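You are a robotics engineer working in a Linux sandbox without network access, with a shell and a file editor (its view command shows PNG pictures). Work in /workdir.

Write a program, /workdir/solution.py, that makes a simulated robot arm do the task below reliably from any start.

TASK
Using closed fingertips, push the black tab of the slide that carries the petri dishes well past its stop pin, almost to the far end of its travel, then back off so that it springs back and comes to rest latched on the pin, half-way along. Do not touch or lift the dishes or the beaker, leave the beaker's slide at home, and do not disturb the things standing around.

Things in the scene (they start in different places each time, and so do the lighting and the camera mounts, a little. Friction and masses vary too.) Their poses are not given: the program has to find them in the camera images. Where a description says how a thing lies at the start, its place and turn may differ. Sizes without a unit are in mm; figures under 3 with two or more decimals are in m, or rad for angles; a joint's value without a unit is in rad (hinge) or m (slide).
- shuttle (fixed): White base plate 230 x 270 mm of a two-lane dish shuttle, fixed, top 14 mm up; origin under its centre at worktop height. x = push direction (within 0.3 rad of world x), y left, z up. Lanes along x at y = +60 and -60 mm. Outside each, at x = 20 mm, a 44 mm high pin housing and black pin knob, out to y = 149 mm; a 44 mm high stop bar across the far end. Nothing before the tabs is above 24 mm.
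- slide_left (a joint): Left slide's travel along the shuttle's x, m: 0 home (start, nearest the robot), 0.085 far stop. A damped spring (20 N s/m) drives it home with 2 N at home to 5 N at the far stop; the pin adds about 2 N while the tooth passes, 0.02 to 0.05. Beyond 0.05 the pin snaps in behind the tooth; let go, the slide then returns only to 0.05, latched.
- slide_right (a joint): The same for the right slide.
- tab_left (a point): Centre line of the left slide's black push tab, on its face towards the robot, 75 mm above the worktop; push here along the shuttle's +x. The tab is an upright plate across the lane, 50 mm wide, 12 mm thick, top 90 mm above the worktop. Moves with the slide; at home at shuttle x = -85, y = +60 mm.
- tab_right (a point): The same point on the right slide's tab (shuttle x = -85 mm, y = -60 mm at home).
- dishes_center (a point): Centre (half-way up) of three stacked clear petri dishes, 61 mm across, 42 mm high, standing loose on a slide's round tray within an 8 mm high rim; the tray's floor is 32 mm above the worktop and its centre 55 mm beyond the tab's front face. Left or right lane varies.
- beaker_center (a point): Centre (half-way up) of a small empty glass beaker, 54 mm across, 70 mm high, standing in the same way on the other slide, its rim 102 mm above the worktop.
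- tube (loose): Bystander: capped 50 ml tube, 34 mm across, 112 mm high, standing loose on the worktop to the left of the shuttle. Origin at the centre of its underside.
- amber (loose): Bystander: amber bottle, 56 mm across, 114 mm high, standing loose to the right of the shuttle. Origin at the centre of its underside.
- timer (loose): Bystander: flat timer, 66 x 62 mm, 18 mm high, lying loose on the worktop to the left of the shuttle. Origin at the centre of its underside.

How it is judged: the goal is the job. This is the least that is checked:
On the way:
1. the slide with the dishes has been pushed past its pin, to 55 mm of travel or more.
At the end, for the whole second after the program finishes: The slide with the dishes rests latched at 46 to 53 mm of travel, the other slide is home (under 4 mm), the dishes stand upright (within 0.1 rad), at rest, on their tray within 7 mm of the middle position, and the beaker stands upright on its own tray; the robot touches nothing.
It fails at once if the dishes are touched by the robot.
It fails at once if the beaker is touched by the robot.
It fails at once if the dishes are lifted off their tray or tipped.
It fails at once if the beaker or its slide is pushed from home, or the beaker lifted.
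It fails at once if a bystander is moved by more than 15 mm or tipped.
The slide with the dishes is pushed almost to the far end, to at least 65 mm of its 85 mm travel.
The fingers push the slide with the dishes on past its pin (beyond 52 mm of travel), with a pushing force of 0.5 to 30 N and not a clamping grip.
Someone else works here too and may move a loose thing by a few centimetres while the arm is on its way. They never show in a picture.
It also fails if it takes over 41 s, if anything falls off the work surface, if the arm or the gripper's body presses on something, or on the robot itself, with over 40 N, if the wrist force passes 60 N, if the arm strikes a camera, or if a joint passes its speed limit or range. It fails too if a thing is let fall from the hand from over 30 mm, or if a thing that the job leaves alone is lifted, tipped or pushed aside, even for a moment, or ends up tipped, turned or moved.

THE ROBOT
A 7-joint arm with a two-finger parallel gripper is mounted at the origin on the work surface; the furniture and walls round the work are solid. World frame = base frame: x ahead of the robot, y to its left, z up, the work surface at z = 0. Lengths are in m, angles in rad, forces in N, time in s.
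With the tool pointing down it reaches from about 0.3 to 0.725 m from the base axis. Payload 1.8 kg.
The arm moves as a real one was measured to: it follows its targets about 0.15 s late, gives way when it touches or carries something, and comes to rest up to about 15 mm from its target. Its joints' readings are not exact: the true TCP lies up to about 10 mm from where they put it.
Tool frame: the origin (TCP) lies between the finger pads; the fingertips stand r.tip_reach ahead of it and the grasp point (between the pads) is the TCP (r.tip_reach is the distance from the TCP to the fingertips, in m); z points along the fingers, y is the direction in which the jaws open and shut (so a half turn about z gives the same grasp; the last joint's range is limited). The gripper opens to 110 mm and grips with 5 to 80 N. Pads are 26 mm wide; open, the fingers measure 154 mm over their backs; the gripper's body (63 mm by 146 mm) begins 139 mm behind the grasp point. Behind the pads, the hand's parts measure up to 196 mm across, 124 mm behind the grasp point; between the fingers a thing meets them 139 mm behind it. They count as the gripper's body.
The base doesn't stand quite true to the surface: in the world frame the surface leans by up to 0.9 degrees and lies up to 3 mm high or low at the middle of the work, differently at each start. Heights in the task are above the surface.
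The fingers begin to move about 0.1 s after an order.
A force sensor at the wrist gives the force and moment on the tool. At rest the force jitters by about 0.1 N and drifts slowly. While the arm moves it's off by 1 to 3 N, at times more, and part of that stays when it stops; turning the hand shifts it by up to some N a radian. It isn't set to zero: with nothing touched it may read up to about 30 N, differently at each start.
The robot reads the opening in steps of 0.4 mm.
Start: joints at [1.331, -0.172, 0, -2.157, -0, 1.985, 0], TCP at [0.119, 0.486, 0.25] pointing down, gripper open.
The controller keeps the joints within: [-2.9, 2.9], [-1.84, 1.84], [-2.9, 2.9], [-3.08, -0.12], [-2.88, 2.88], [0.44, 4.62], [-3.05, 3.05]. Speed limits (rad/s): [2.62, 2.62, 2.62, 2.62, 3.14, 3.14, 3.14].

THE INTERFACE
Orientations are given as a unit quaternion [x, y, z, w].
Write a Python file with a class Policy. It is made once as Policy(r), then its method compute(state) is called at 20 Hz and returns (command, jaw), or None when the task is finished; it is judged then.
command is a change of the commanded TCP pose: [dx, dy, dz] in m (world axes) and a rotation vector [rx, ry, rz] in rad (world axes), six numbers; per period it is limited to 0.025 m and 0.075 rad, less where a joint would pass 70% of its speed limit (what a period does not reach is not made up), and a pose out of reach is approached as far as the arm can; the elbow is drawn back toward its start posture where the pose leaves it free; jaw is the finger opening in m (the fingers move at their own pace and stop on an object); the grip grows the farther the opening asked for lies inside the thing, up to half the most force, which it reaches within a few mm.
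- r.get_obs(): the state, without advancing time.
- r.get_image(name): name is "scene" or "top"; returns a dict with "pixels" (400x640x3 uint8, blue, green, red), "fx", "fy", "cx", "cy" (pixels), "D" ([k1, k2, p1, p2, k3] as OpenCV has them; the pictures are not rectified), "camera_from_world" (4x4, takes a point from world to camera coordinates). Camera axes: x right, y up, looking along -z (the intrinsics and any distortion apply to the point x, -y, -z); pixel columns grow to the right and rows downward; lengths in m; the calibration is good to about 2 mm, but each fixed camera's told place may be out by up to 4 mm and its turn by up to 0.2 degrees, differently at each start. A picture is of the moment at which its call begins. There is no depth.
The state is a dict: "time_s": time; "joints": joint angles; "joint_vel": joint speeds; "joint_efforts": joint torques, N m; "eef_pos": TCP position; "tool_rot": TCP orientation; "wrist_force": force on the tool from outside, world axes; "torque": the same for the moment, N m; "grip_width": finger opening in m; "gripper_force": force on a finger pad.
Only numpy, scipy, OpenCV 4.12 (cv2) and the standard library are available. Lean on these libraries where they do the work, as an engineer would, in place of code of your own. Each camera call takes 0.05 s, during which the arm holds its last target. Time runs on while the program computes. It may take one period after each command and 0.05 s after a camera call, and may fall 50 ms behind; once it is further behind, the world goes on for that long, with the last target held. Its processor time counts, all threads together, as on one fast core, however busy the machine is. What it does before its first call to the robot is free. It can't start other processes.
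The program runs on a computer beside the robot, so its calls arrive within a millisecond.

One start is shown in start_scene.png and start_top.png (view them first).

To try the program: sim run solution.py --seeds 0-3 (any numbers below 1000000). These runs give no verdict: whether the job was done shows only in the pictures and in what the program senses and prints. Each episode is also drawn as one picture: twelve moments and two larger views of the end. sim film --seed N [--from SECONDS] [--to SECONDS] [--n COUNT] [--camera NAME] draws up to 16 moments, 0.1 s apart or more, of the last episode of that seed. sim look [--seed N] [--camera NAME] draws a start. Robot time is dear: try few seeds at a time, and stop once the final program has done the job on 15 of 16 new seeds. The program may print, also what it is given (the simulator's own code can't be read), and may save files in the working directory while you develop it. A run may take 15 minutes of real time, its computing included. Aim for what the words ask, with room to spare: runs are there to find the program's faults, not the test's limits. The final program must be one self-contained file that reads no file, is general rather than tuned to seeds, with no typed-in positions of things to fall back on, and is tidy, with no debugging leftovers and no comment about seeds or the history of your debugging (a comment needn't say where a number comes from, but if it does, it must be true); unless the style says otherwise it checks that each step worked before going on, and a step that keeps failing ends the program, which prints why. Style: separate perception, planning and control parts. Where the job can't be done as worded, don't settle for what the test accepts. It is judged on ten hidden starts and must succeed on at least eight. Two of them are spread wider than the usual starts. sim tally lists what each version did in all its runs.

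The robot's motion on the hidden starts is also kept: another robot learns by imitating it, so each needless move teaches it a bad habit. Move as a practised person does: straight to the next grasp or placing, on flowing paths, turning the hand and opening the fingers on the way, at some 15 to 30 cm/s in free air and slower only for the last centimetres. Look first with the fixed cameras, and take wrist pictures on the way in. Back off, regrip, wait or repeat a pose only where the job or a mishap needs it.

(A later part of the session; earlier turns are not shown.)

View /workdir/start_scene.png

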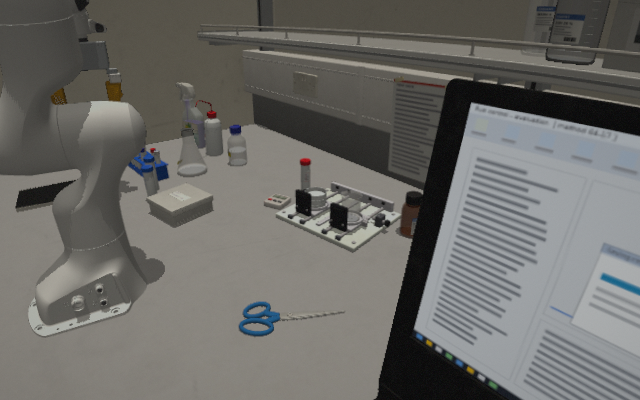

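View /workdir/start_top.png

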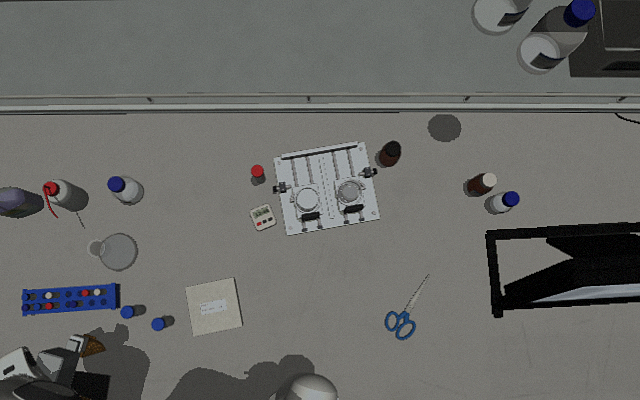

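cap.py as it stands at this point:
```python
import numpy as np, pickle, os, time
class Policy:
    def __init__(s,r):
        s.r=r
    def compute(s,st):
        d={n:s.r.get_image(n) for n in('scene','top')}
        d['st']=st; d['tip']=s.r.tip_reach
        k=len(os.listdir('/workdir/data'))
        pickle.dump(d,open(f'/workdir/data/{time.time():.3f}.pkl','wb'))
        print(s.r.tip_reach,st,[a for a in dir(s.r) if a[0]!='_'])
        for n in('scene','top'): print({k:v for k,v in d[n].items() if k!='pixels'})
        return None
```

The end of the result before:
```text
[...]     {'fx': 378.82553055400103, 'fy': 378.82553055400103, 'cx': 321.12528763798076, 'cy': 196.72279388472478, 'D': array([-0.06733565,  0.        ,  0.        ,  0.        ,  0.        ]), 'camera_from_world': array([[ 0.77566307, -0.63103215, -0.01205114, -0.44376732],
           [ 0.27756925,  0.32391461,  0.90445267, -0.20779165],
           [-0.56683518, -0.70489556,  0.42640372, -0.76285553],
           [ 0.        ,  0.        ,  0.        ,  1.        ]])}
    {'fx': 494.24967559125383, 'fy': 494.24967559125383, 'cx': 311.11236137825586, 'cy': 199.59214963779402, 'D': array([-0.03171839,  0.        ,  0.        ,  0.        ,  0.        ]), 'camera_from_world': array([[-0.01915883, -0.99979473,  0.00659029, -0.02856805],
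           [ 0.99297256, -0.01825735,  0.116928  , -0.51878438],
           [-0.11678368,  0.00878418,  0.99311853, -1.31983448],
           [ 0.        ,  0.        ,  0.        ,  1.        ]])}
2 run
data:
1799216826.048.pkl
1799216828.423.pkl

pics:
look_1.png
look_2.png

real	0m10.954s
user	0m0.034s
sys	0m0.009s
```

```bash
cd /workdir; sed -i '/print/d' cap.py; sim run cap.py --seeds 2-23 | grep -c ran; cat > v.py <<'E'
import pickle,glob,cv2,numpy as np
fs=sorted(glob.glob('data/*.pkl'))
D=[pickle.load(open(f,'rb')) for f in fs]
for n,(y0,y1,x0,x1) in dict(top=(90,290,210,450),scene=(120,300,230,470)).items():
  for h in (0,1):
    t=[cv2.resize(d[n]['pixels'][y0:y1,x0:x1],None,fx=2,fy=2,interpolation=cv2.INTER_CUBIC) for d in D[h*12:h*12+12]]
    cv2.imwrite(f'm_{n}{h}.png',np.vstack([np.hstack(t[i:i+4]) for i in range(0,12,4)]))
E
python v.py
```

View /workdir/m_top0.png

View /workdir/m_scene0.png

View /workdir/m_top1.png

View /workdir/m_scene1.png

```text
22
```

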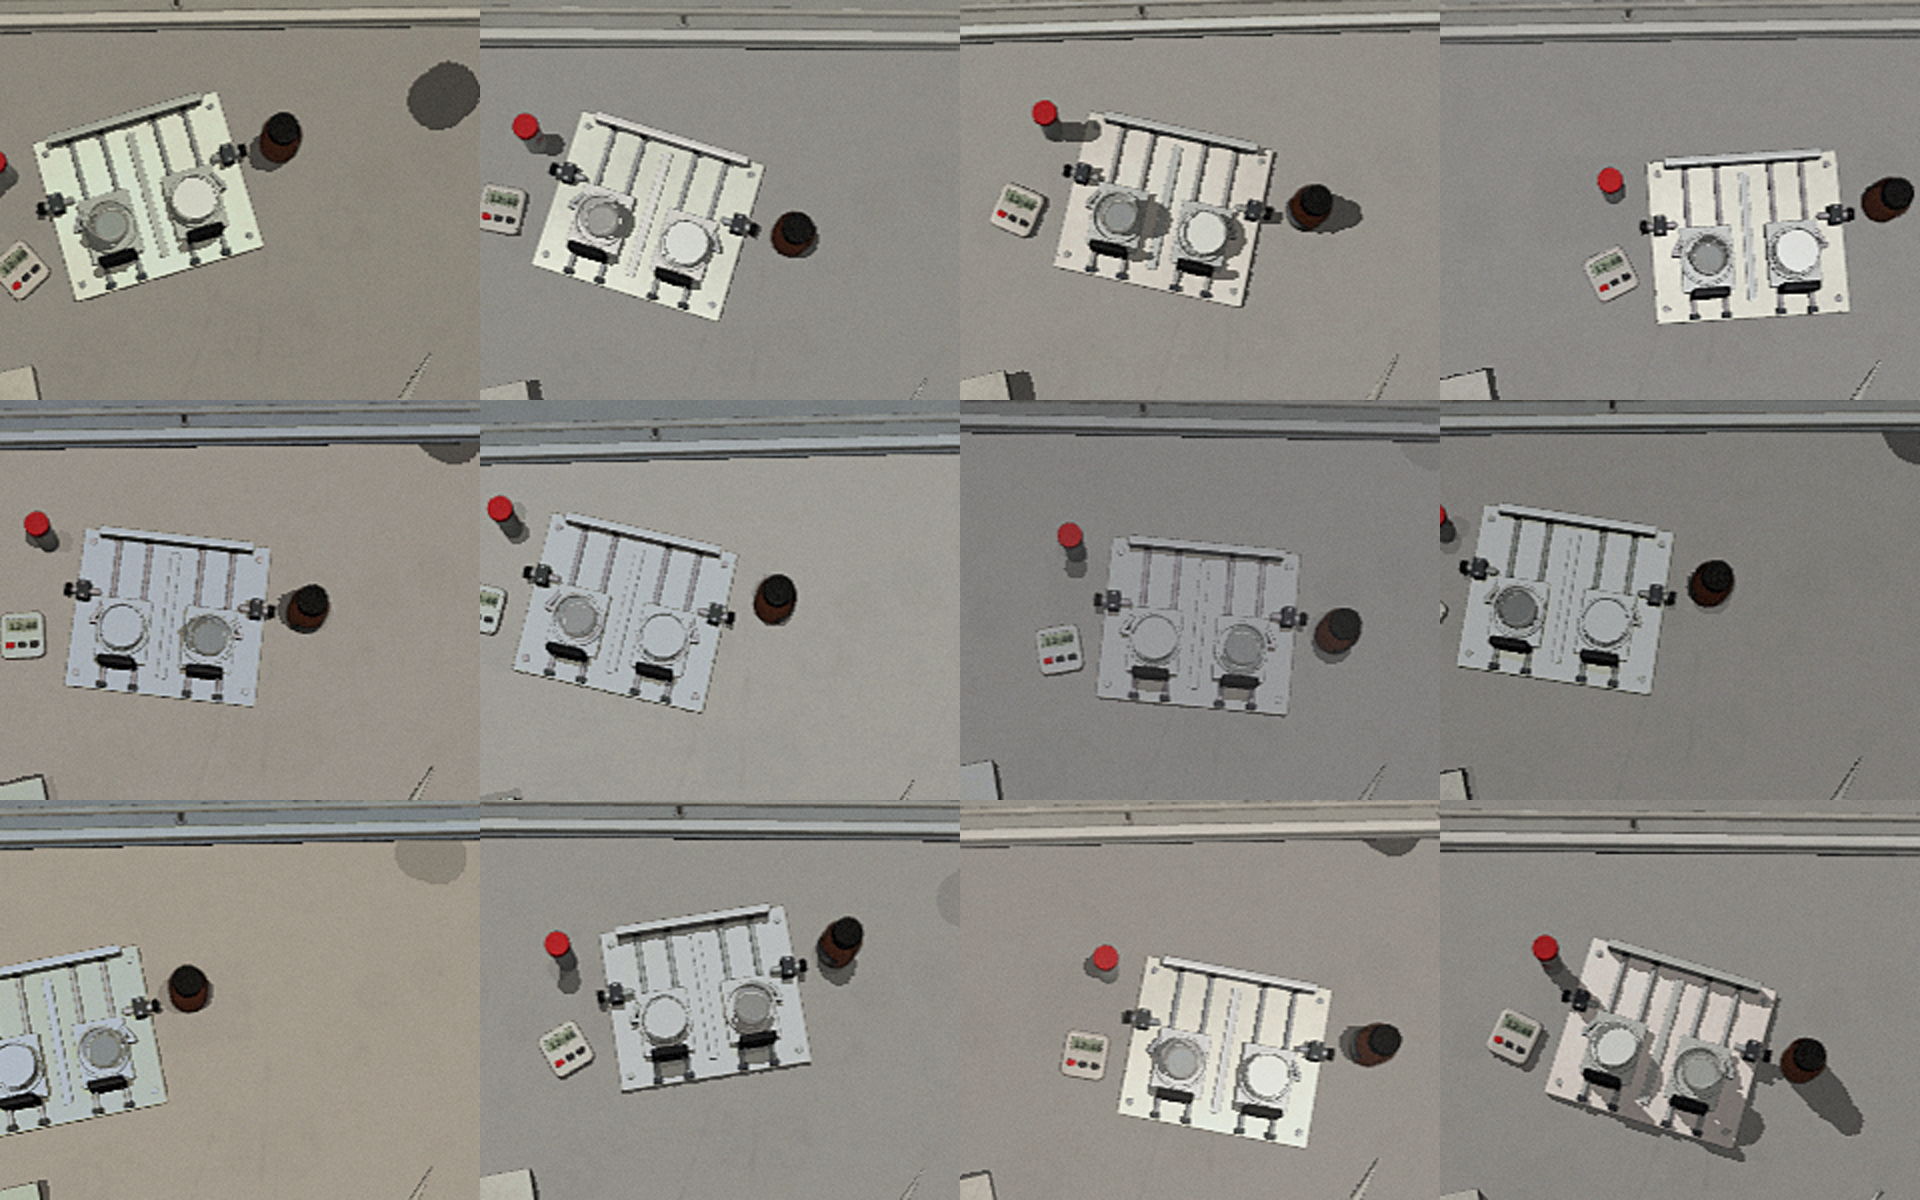

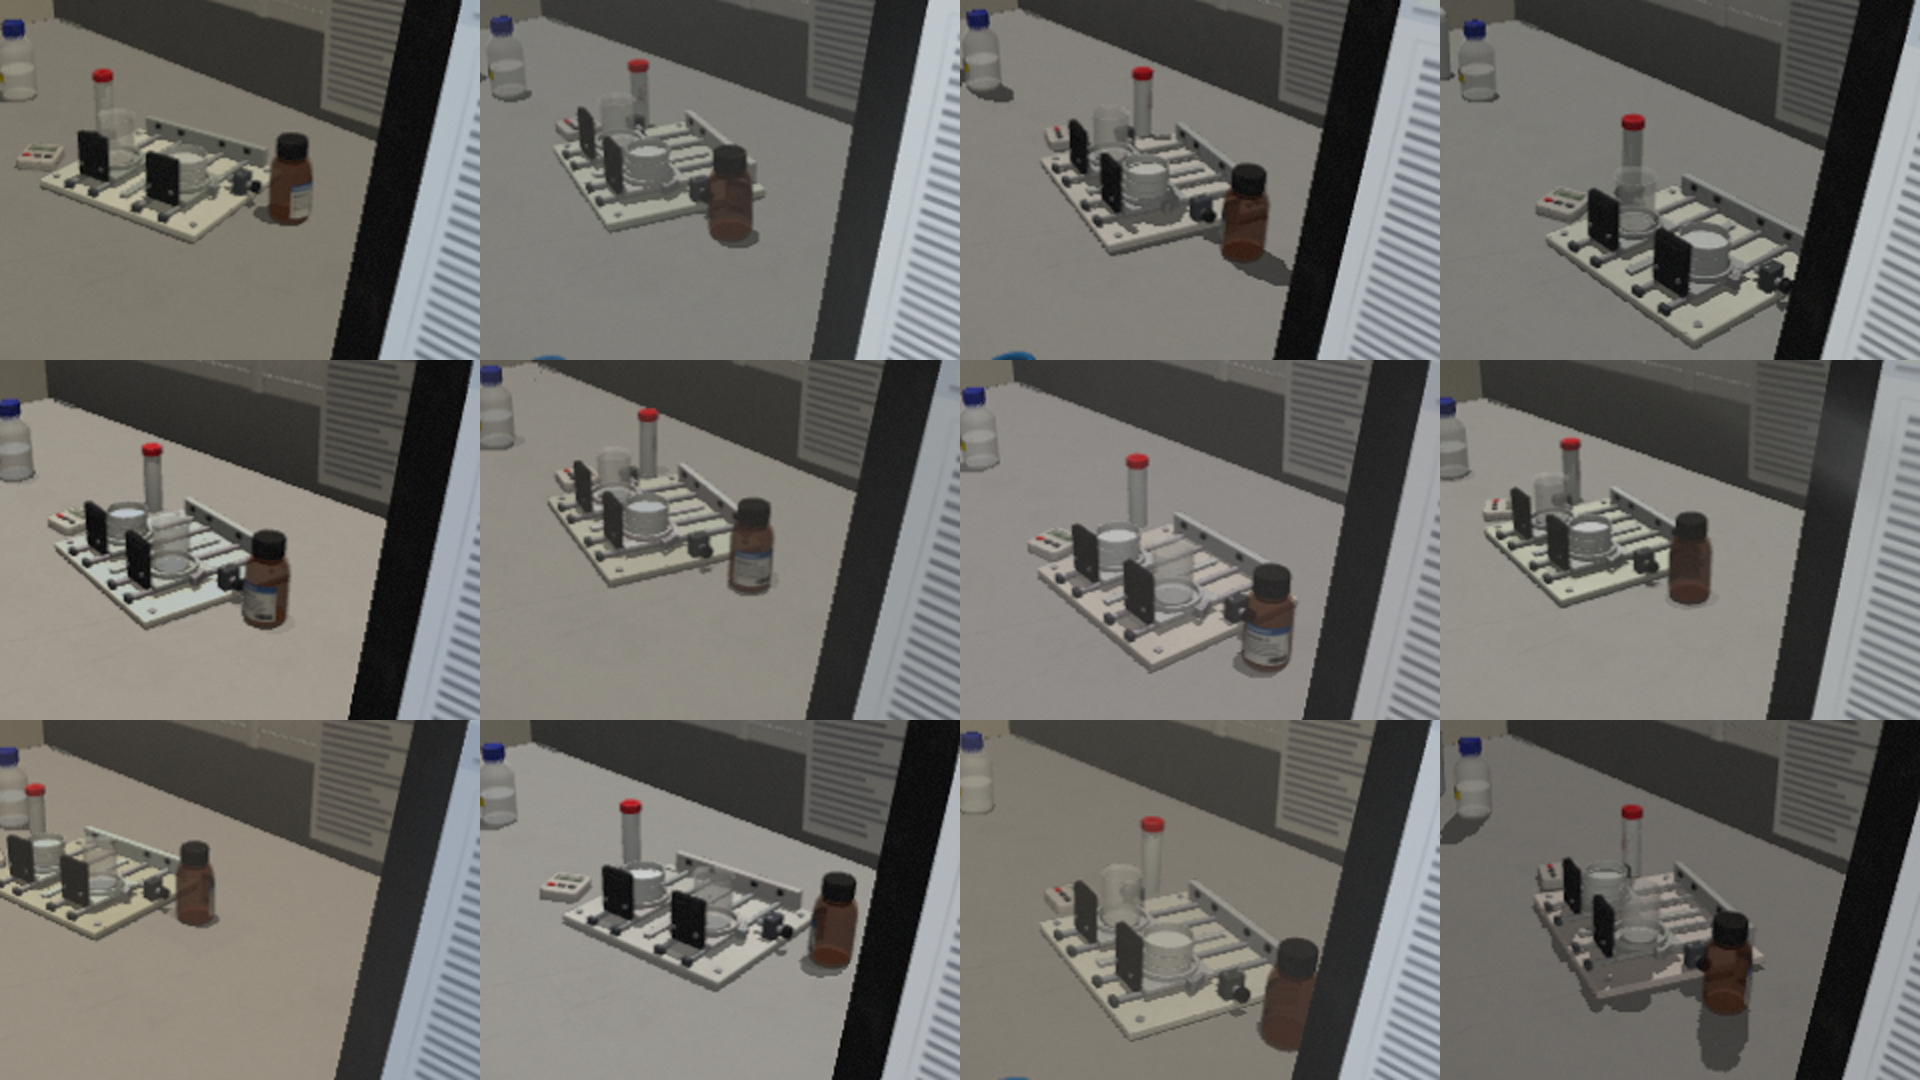

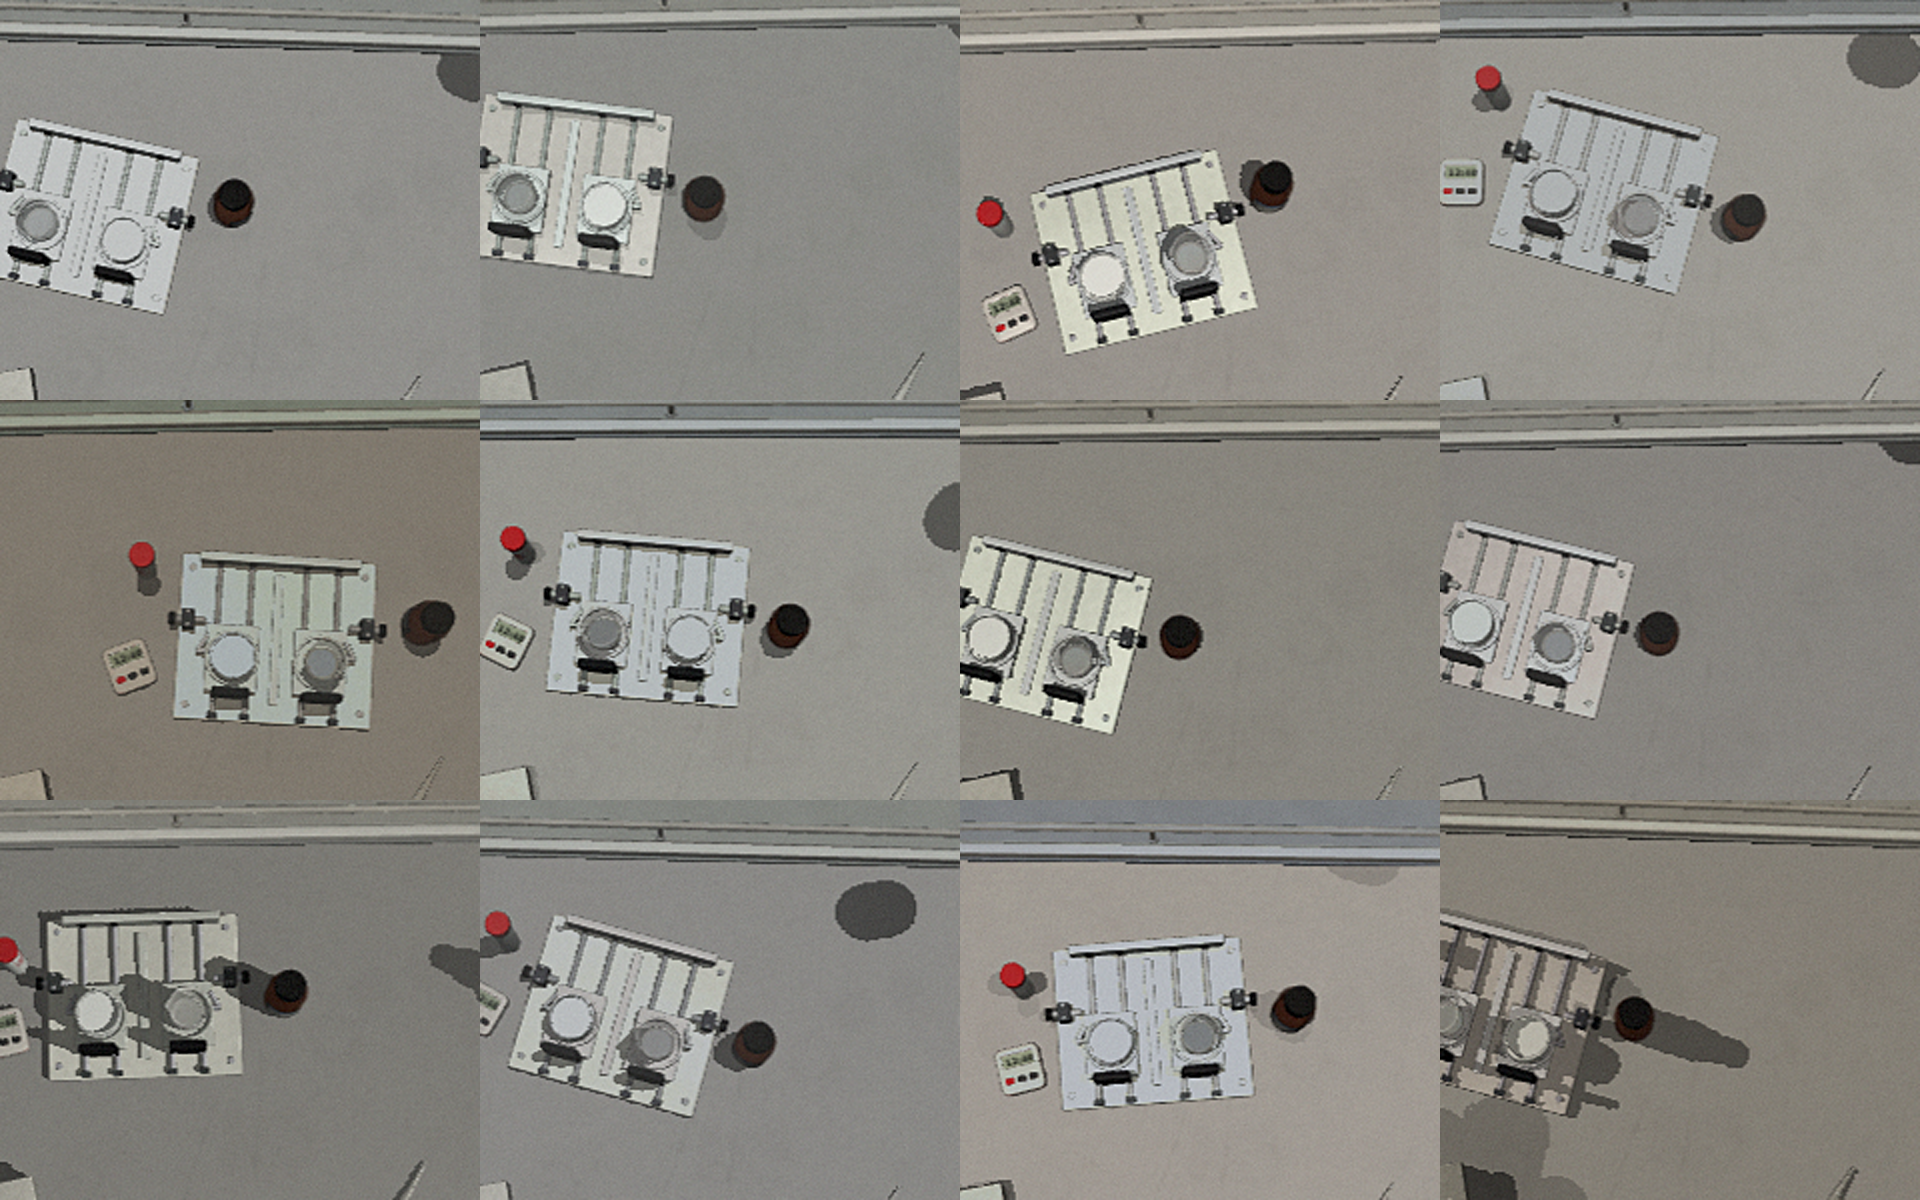

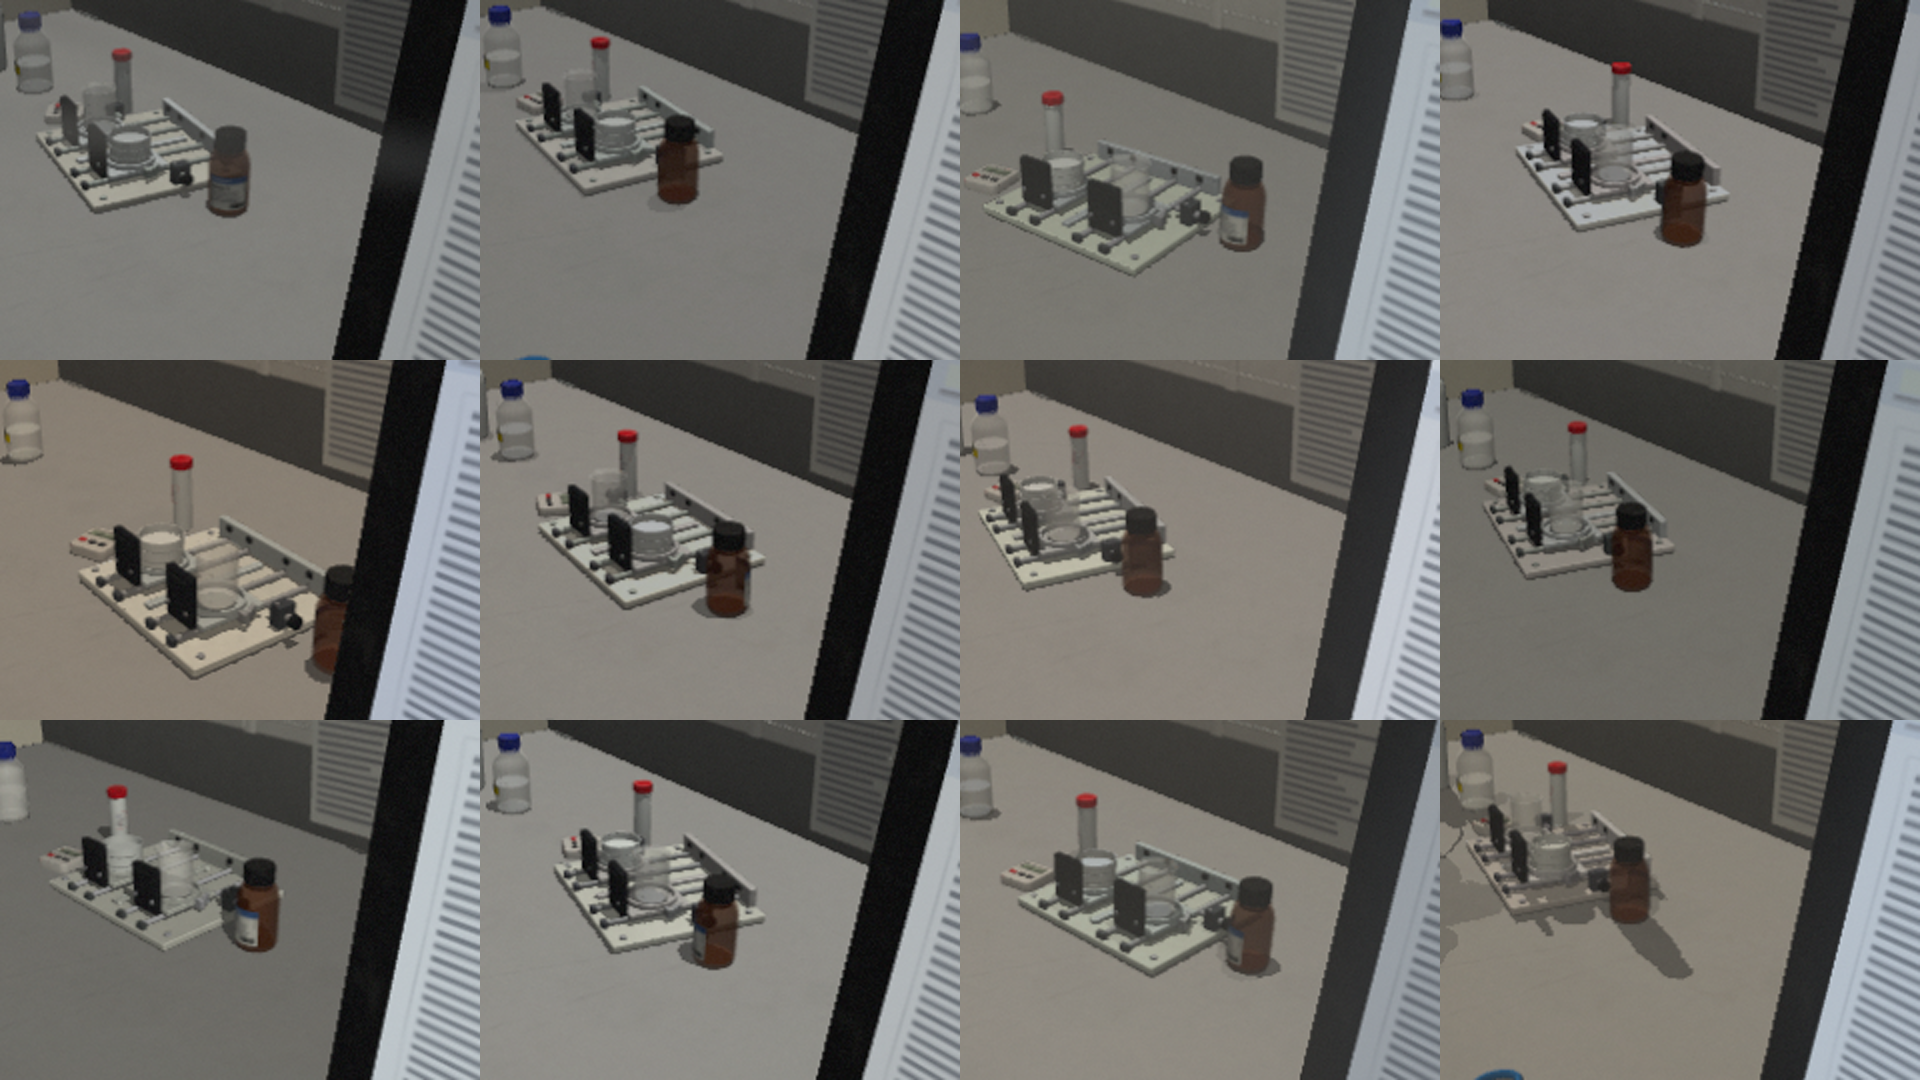

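```bash
cd /workdir; cat > per.py <<'E'
import cv2, numpy as np
from scipy.ndimage import map_coordinates
from scipy.optimize import least_squares
from scipy.spatial.transform import Rotation

PLATE_HALF = (0.115, 0.135)
PLATE_TOP = 0.014
LANE_Y = {"left": 0.060, "right": -0.060}
TAB_X = -0.085
TAB_THICK = 0.012
TAB_HALF_WIDTH = 0.025
TAB_BOTTOM = 0.026
TAB_TOP = 0.090

def to_world(pose, points):
    x, y, yaw = pose
    return Rotation.from_euler("z", yaw).apply(points) + [x, y, 0.0]

class View:
    def __init__(self, image):
        self.grey = cv2.cvtColor(image["pixels"], cv2.COLOR_BGR2GRAY).astype(np.float32)
        self.K = np.array([[image["fx"], 0, image["cx"]], [0, image["fy"], image["cy"]], [0, 0, 1.0]])
        self.D = np.asarray(image["D"], float)
        T = np.diag([1.0, -1.0, -1.0, 1.0]) @ np.asarray(image["camera_from_world"])
        self.rvec, self.tvec = cv2.Rodrigues(T[:3, :3])[0], T[:3, 3].copy()
        self.eye = -T[:3, :3].T @ T[:3, 3]
    def project(self, points):
        points = np.ascontiguousarray(points, float)
        uv = cv2.projectPoints(points.reshape(-1, 3), self.rvec, self.tvec, self.K, self.D)[0]
        return uv.reshape(points.shape[:-1] + (2,))
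    def sample(self, uv):
        return map_coordinates(self.grey, [uv[..., 1], uv[..., 0]], order=1, mode="nearest")

def coarse(view):
    cell=0.004
    xs=np.arange(0.25,0.90,cell); ys=np.arange(-0.50,0.50,cell)
    X,Y=np.meshgrid(xs,ys,indexing='ij')
    plan=np.log(view.sample(view.project(np.dstack([X,Y,np.full_like(X,0.045)])))+20)
    n=42
    u=np.arange(-n,n+1)*cell
    U,V=np.meshgrid(u,u,indexing='ij')
    best=[]
    for yaw in np.arange(-0.48,0.481,0.04):
        x=np.cos(yaw)*U+np.sin(yaw)*V; y=np.abs(-np.sin(yaw)*U+np.cos(yaw)*V)
        t=np.zeros_like(x)
        t[(abs(x)<0.112)&(y<0.132)]=0.3
        t[(abs(x+0.078)<0.009)&(abs(y-0.06)<0.025)]=-1.3
        t[(abs(x-0.02)<0.010)&(abs(y-0.128)<0.021)]=-1
        t=cv2.GaussianBlur(t.astype(np.float32),(0,0),1)
        _,s,_,(j,i)=cv2.minMaxLoc(cv2.matchTemplate(plan.astype(np.float32),t,cv2.TM_CCOEFF_NORMED))
        best.append((s,xs[i+n],ys[j+n],yaw))
    return max(best)
E
cat > t1.py <<'E'
from per import *
import pickle,glob,time
D=[pickle.load(open(f,'rb')) for f in sorted(glob.glob('data/*.pkl'))]
tiles=[]
for k,d in enumerate(D):
    v=View(d['top']);t=time.time();b=coarse(v);print(k,np.round(b,3),round(time.time()-t,3),v.eye.round(2),View(d['scene']).eye.round(2))
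    X,Y=np.meshgrid(np.arange(.16,-.16,-.001),np.arange(.16,-.16,-.001),indexing='ij')
    P=np.dstack([X,Y,X*0+.014]);tiles.append(v.sample(v.project(to_world(b[1:],P.reshape(-1,3)))).reshape(X.shape))
cv2.imwrite('z.png',np.vstack([np.hstack(tiles[i:i+6]) for i in range(0,24,6)]))
E
python t1.py
```

View /workdir/z.png

```text
0 [0.646 0.554 0.04  0.28 ] 0.058 [ 0.36 -0.03  1.37] [-0.03 -0.75  0.51]
1 [ 0.683  0.558  0.028 -0.28 ] 0.043 [ 0.34 -0.03  1.38] [-0.05 -0.77  0.49]
2 [ 0.535  0.554 -0.032 -0.24 ] 0.043 [ 0.32 -0.05  1.39] [-0.06 -0.78  0.5 ]
3 [ 0.66   0.506 -0.172  0.04 ] 0.043 [ 0.32 -0.04  1.39] [-0.05 -0.76  0.5 ]
4 [ 0.565  0.55   0.016 -0.12 ] 0.042 [ 0.32 -0.05  1.4 ] [-0.05 -0.75  0.49]
5 [ 0.578  0.574  0.04  -0.24 ] 0.042 [ 0.36 -0.03  1.37] [-0.04 -0.75  0.53]
6 [ 0.591  0.526 -0.092 -0.08 ] 0.045 [ 0.34 -0.05  1.4 ] [-0.03 -0.74  0.53]
7 [ 0.618  0.558  0.052 -0.16 ] 0.044 [ 0.34 -0.03  1.37] [-0.07 -0.77  0.48]
8 [0.565 0.522 0.164 0.16 ] 0.043 [ 0.33 -0.02  1.39] [-0.07 -0.75  0.52]
9 [ 0.576  0.578 -0.044  0.16 ] 0.047 [ 0.33 -0.03  1.39] [-0.05 -0.73  0.51]
10 [ 0.692  0.49  -0.14  -0.2  ] 0.043 [ 0.35 -0.04  1.4 ] [-0.06 -0.75  0.5 ]
11 [ 0.6    0.526 -0.056 -0.28 ] 0.042 [ 0.31 -0.02  1.36] [-0.07 -0.74  0.52]
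12 [ 0.678  0.542  0.124 -0.2  ] 0.047 [ 0.31 -0.03  1.4 ] [-0.04 -0.75  0.51]
13 [ 0.694  0.578  0.136 -0.16 ] 0.042 [ 0.35 -0.05  1.38] [-0.04 -0.75  0.5 ]
14 [0.649 0.514 0.004 0.2  ] 0.043 [ 0.31 -0.03  1.36] [-0.05 -0.75  0.5 ]
15 [ 0.544  0.582  0.032 -0.28 ] 0.041 [ 0.32 -0.06  1.36] [-0.07 -0.76  0.48]
16 [ 0.65   0.494 -0.128 -0.08 ] 0.044 [ 0.34 -0.04  1.37] [-0.05 -0.77  0.49]
17 [ 0.593  0.534  0.02  -0.08 ] 0.043 [ 0.32 -0.02  1.4 ] [-0.05 -0.77  0.52]
18 [ 0.652  0.526  0.156 -0.24 ] 0.044 [ 0.3  -0.04  1.39] [-0.05 -0.76  0.51]
19 [ 0.651  0.55   0.136 -0.28 ] 0.042 [ 0.31 -0.05  1.39] [-0.05 -0.78  0.5 ]
20 [ 0.555  0.574  0.032 -0.   ] 0.042 [ 0.34 -0.01  1.39] [-0.07 -0.76  0.5 ]
21 [ 0.575  0.566  0.048 -0.24 ] 0.044 [ 0.36 -0.03  1.41] [-0.05 -0.75  0.55]
22 [ 0.603  0.554 -0.016  0.08 ] 0.043 [ 0.35 -0.03  1.4 ] [-0.07 -0.74  0.51]
23 [ 0.491  0.538  0.156 -0.24 ] 0.043 [ 0.32 -0.02  1.4 ] [-0.06 -0.77  0.51]
[ WARN:0@2.870] global loadsave.cpp:1063 imwrite_ Unsupported depth image for selected encoder is fallbacked to CV_8U.
```

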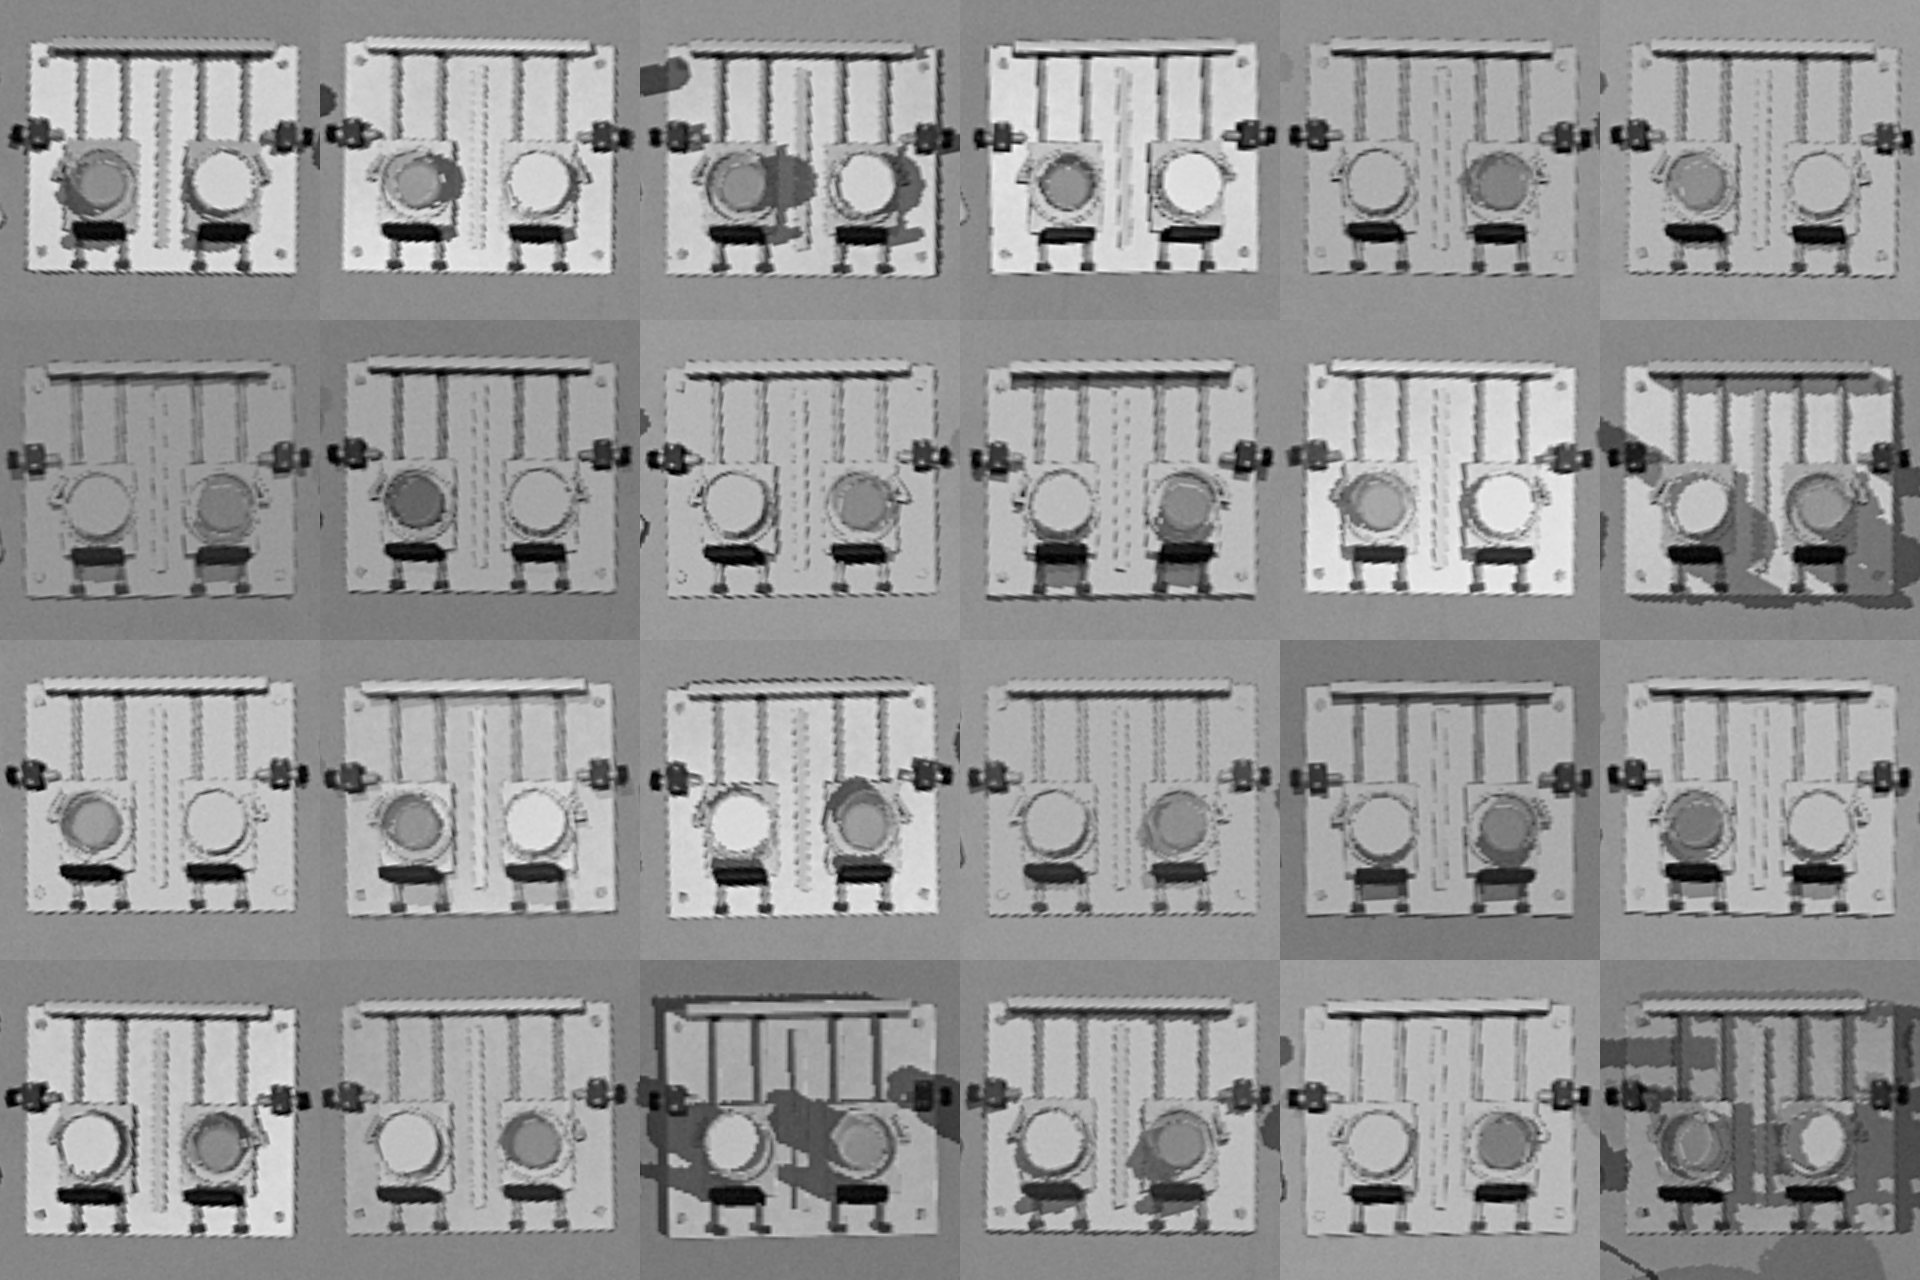

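```bash
cd /workdir; cat >> per.py <<'E'

def box(xr, yr, zr):
    return np.array([[x, y, z] for x in xr for y in yr for z in zr])

def tab_box(lane, travel=0.0):
    x, y = TAB_X + travel, LANE_Y[lane]
    return box((x, x + TAB_THICK), (y - TAB_HALF_WIDTH, y + TAB_HALF_WIDTH), (TAB_BOTTOM, TAB_TOP))

def outline(view, pose, corners, spacing=1.5):
    """Points on silhouette of convex part, with outward pixel normals."""
    uv = view.project(to_world(pose, corners))
    hull = cv2.convexHull(uv.astype(np.float32), returnPoints=False).ravel()
    points, normals = [], []
    for a, b in zip(hull, np.roll(hull, -1)):
        edge = uv[b] - uv[a]
        length = np.linalg.norm(edge)
        for t in np.arange(1.5, length - 1.0, spacing) / length:
            points.append(corners[a] + t * (corners[b] - corners[a]))
            normals.append([edge[1] / length, -edge[0] / length])
    return np.array(points), np.array(normals)

def edge_offsets(view, uv, normals, reach):
    steps = np.arange(-reach - 0.75, reach + 0.76, 0.25)
    prof = view.sample(uv[:, None] + steps[None, :, None] * normals[:, None])
    rise = np.log(prof[:, 6:]+40) - np.log(prof[:, :-6]+40)
    return steps[3:-3][rise.argmax(1)], rise.max(1)

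def refine(view, pose, plate=True):
    for reach in (3.0, 1.5):
        parts = [outline(view, pose, tab_box(l)) for l in LANE_Y]
        if plate:
            p, n = outline(view, pose, box((-.115,.115),(-.135,.135),(PLATE_TOP,)),3)
            parts.append((p, -n))
        P, N = (np.vstack(a) for a in zip(*parts))
        uv = view.project(to_world(pose, P))
        off, st = edge_offsets(view, uv, N, reach)
        ok = st > 0.1
        res = lambda q: (((view.project(to_world(q, P)) - uv) * N).sum(1) - off)[ok]
        fit = least_squares(res, pose, loss="cauchy", f_scale=0.5, x_scale=[1,1,10])
        pose = fit.x
    return pose, (abs(fit.fun)<1).sum()/len(P)
E
cat > t2.py <<'E'
from per import *
import pickle,glob,time
D=[pickle.load(open(f,'rb')) for f in sorted(glob.glob('data/*.pkl'))]
tiles=[];t2=[]
for k,d in enumerate(D):
    v=View(d['top']);b=coarse(v);t=time.time();p,q=refine(v,np.array(b[1:]));s=View(d['scene'])
    p2,q2=refine(s,p,False)
    br=[]
    for l in LANE_Y:
        X,Y=np.meshgrid(*[np.arange(-.02,.0201,.002)]*2);m=X**2+Y**2<.02**2
        P=np.c_[X[m]-.03,Y[m]+LANE_Y[l],X[m]*0+.068]
        br.append(np.percentile(v.sample(v.project(to_world(p,P))),75))
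    print(k,p.round(4),round(q,2),round(time.time()-t,3),((p2-p)*1000).round(1),round(q2,2),np.round(br),np.log(br[0]/br[1]).round(2))
    c=s.project(to_world(p,[[-.04,0,.06]]))[0].astype(int)
    im=cv2.resize(d['scene']['pixels'][c[1]-30:c[1]+30,c[0]-40:c[0]+40],None,fx=6,fy=6,interpolation=cv2.INTER_CUBIC)
    im=cv2.convertScaleAbs(im,alpha=1.3)
    for l in LANE_Y:
        for u in s.project(to_world(p,outline(s,p,tab_box(l))[0])):
            cv2.circle(im,tuple(((u-c+[40.5,30.5])*6).astype(int)),1,(0,0,255),-1)
    tiles.append(im)
for h in (0,1):
  cv2.imwrite(f'z{h}.png',np.vstack([np.hstack(tiles[i:i+4]) for i in range(12*h,12*h+12,4)]))
E
python t2.py
```

View /workdir/z1.png

```text
0 [0.5582 0.0385 0.2686] 0.88 0.077 [  3.3  -8.1 -39.7] 0.75 [142. 206.] -0.38
1 [ 0.5612  0.0288 -0.2926] 0.84 0.062 [ 2.2  6.8 -6.4] 0.95 [155. 212.] -0.32
2 [ 0.5537 -0.0334 -0.2447] 0.85 0.071 [ -8.7  -2.3 -20.1] 0.73 [142. 207.] -0.37
3 [ 0.5084 -0.1748  0.0479] 0.9 0.106 [ -8.5  -7.7 -37.6] 0.55 [146. 222.] -0.42
4 [ 0.5522  0.0145 -0.1282] 0.87 0.064 [ -1.   -3.  -25.4] 0.73 [174. 129.] 0.3
5 [ 0.5755  0.0376 -0.2542] 0.82 0.056 [ 2.2  5.1 -6. ] 0.89 [142. 180.] -0.24
6 [ 0.5262 -0.0907 -0.0718] 0.87 0.053 [  3.7   7.9 -10.2] 0.9 [154. 125.] 0.21
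7 [ 0.5615  0.0507 -0.1638] 0.8 0.063 [ -6.1  -5.6 -24.6] 0.83 [ 99. 166.] -0.51
8 [0.5226 0.1639 0.171 ] 0.78 0.052 [  1.7  -1.5 -19.5] 0.87 [184. 136.] 0.3
9 [ 0.5787 -0.0443  0.1662] 0.76 0.075 [ -5.2   2.1 -28.4] 0.69 [187. 138.] 0.3
10 [ 0.492  -0.1404 -0.2109] 0.92 0.056 [ 4.6  5.3 -9.5] 0.92 [167. 226.] -0.3
11 [ 0.5268 -0.0545 -0.2833] 0.87 0.056 [ -4.5  -7.9 -24.6] 0.53 [195. 149.] 0.27
12 [ 0.546   0.1232 -0.197 ] 0.83 0.066 [ -4.8  -8.4 -10.3] 0.88 [157. 195.] -0.22
13 [ 0.5801  0.1362 -0.1455] 0.89 0.057 [ -2.6   1.9 -18.5] 0.77 [146. 216.] -0.39
14 [0.5144 0.003  0.2183] 0.86 0.06 [ -0.8  -3.3 -16.5] 0.82 [217. 155.] 0.33
15 [ 0.5832  0.0295 -0.2736] 0.8 0.07 [ -0.8  -8.8 -26.1] 0.84 [177. 142.] 0.22
16 [ 0.4948 -0.1278 -0.0801] 0.91 0.063 [  1.9  -2.3 -25.1] 0.76 [174. 126.] 0.32
17 [ 0.5364  0.02   -0.0905] 0.83 0.061 [  5.8   7.7 -24.9] 0.65 [120. 186.] -0.44
18 [ 0.5257  0.1554 -0.2493] 0.94 0.053 [ -1.3  -7.8 -14.4] 0.96 [202. 137.] 0.38
19 [ 0.5537  0.1372 -0.2603] 0.93 0.071 [-11.6 -11.9 -23.7] 0.88 [192. 137.] 0.33
20 [0.5731 0.0311 0.0127] 0.77 0.065 [  1.4   4.6 -20.7] 0.7 [190. 139.] 0.31
21 [ 0.57    0.0459 -0.2481] 0.85 0.065 [ 4.5 10.1 -5.7] 0.84 [188. 136.] 0.33
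22 [ 0.556  -0.014   0.0914] 0.86 0.085 [ -7.5  -6.2 -22.8] 0.92 [186. 124.] 0.4
23 [ 0.5409  0.1557 -0.2338] 0.84 0.061 [ -2.3   5.7 -11.9] 0.95 [128. 179.] -0.34
```

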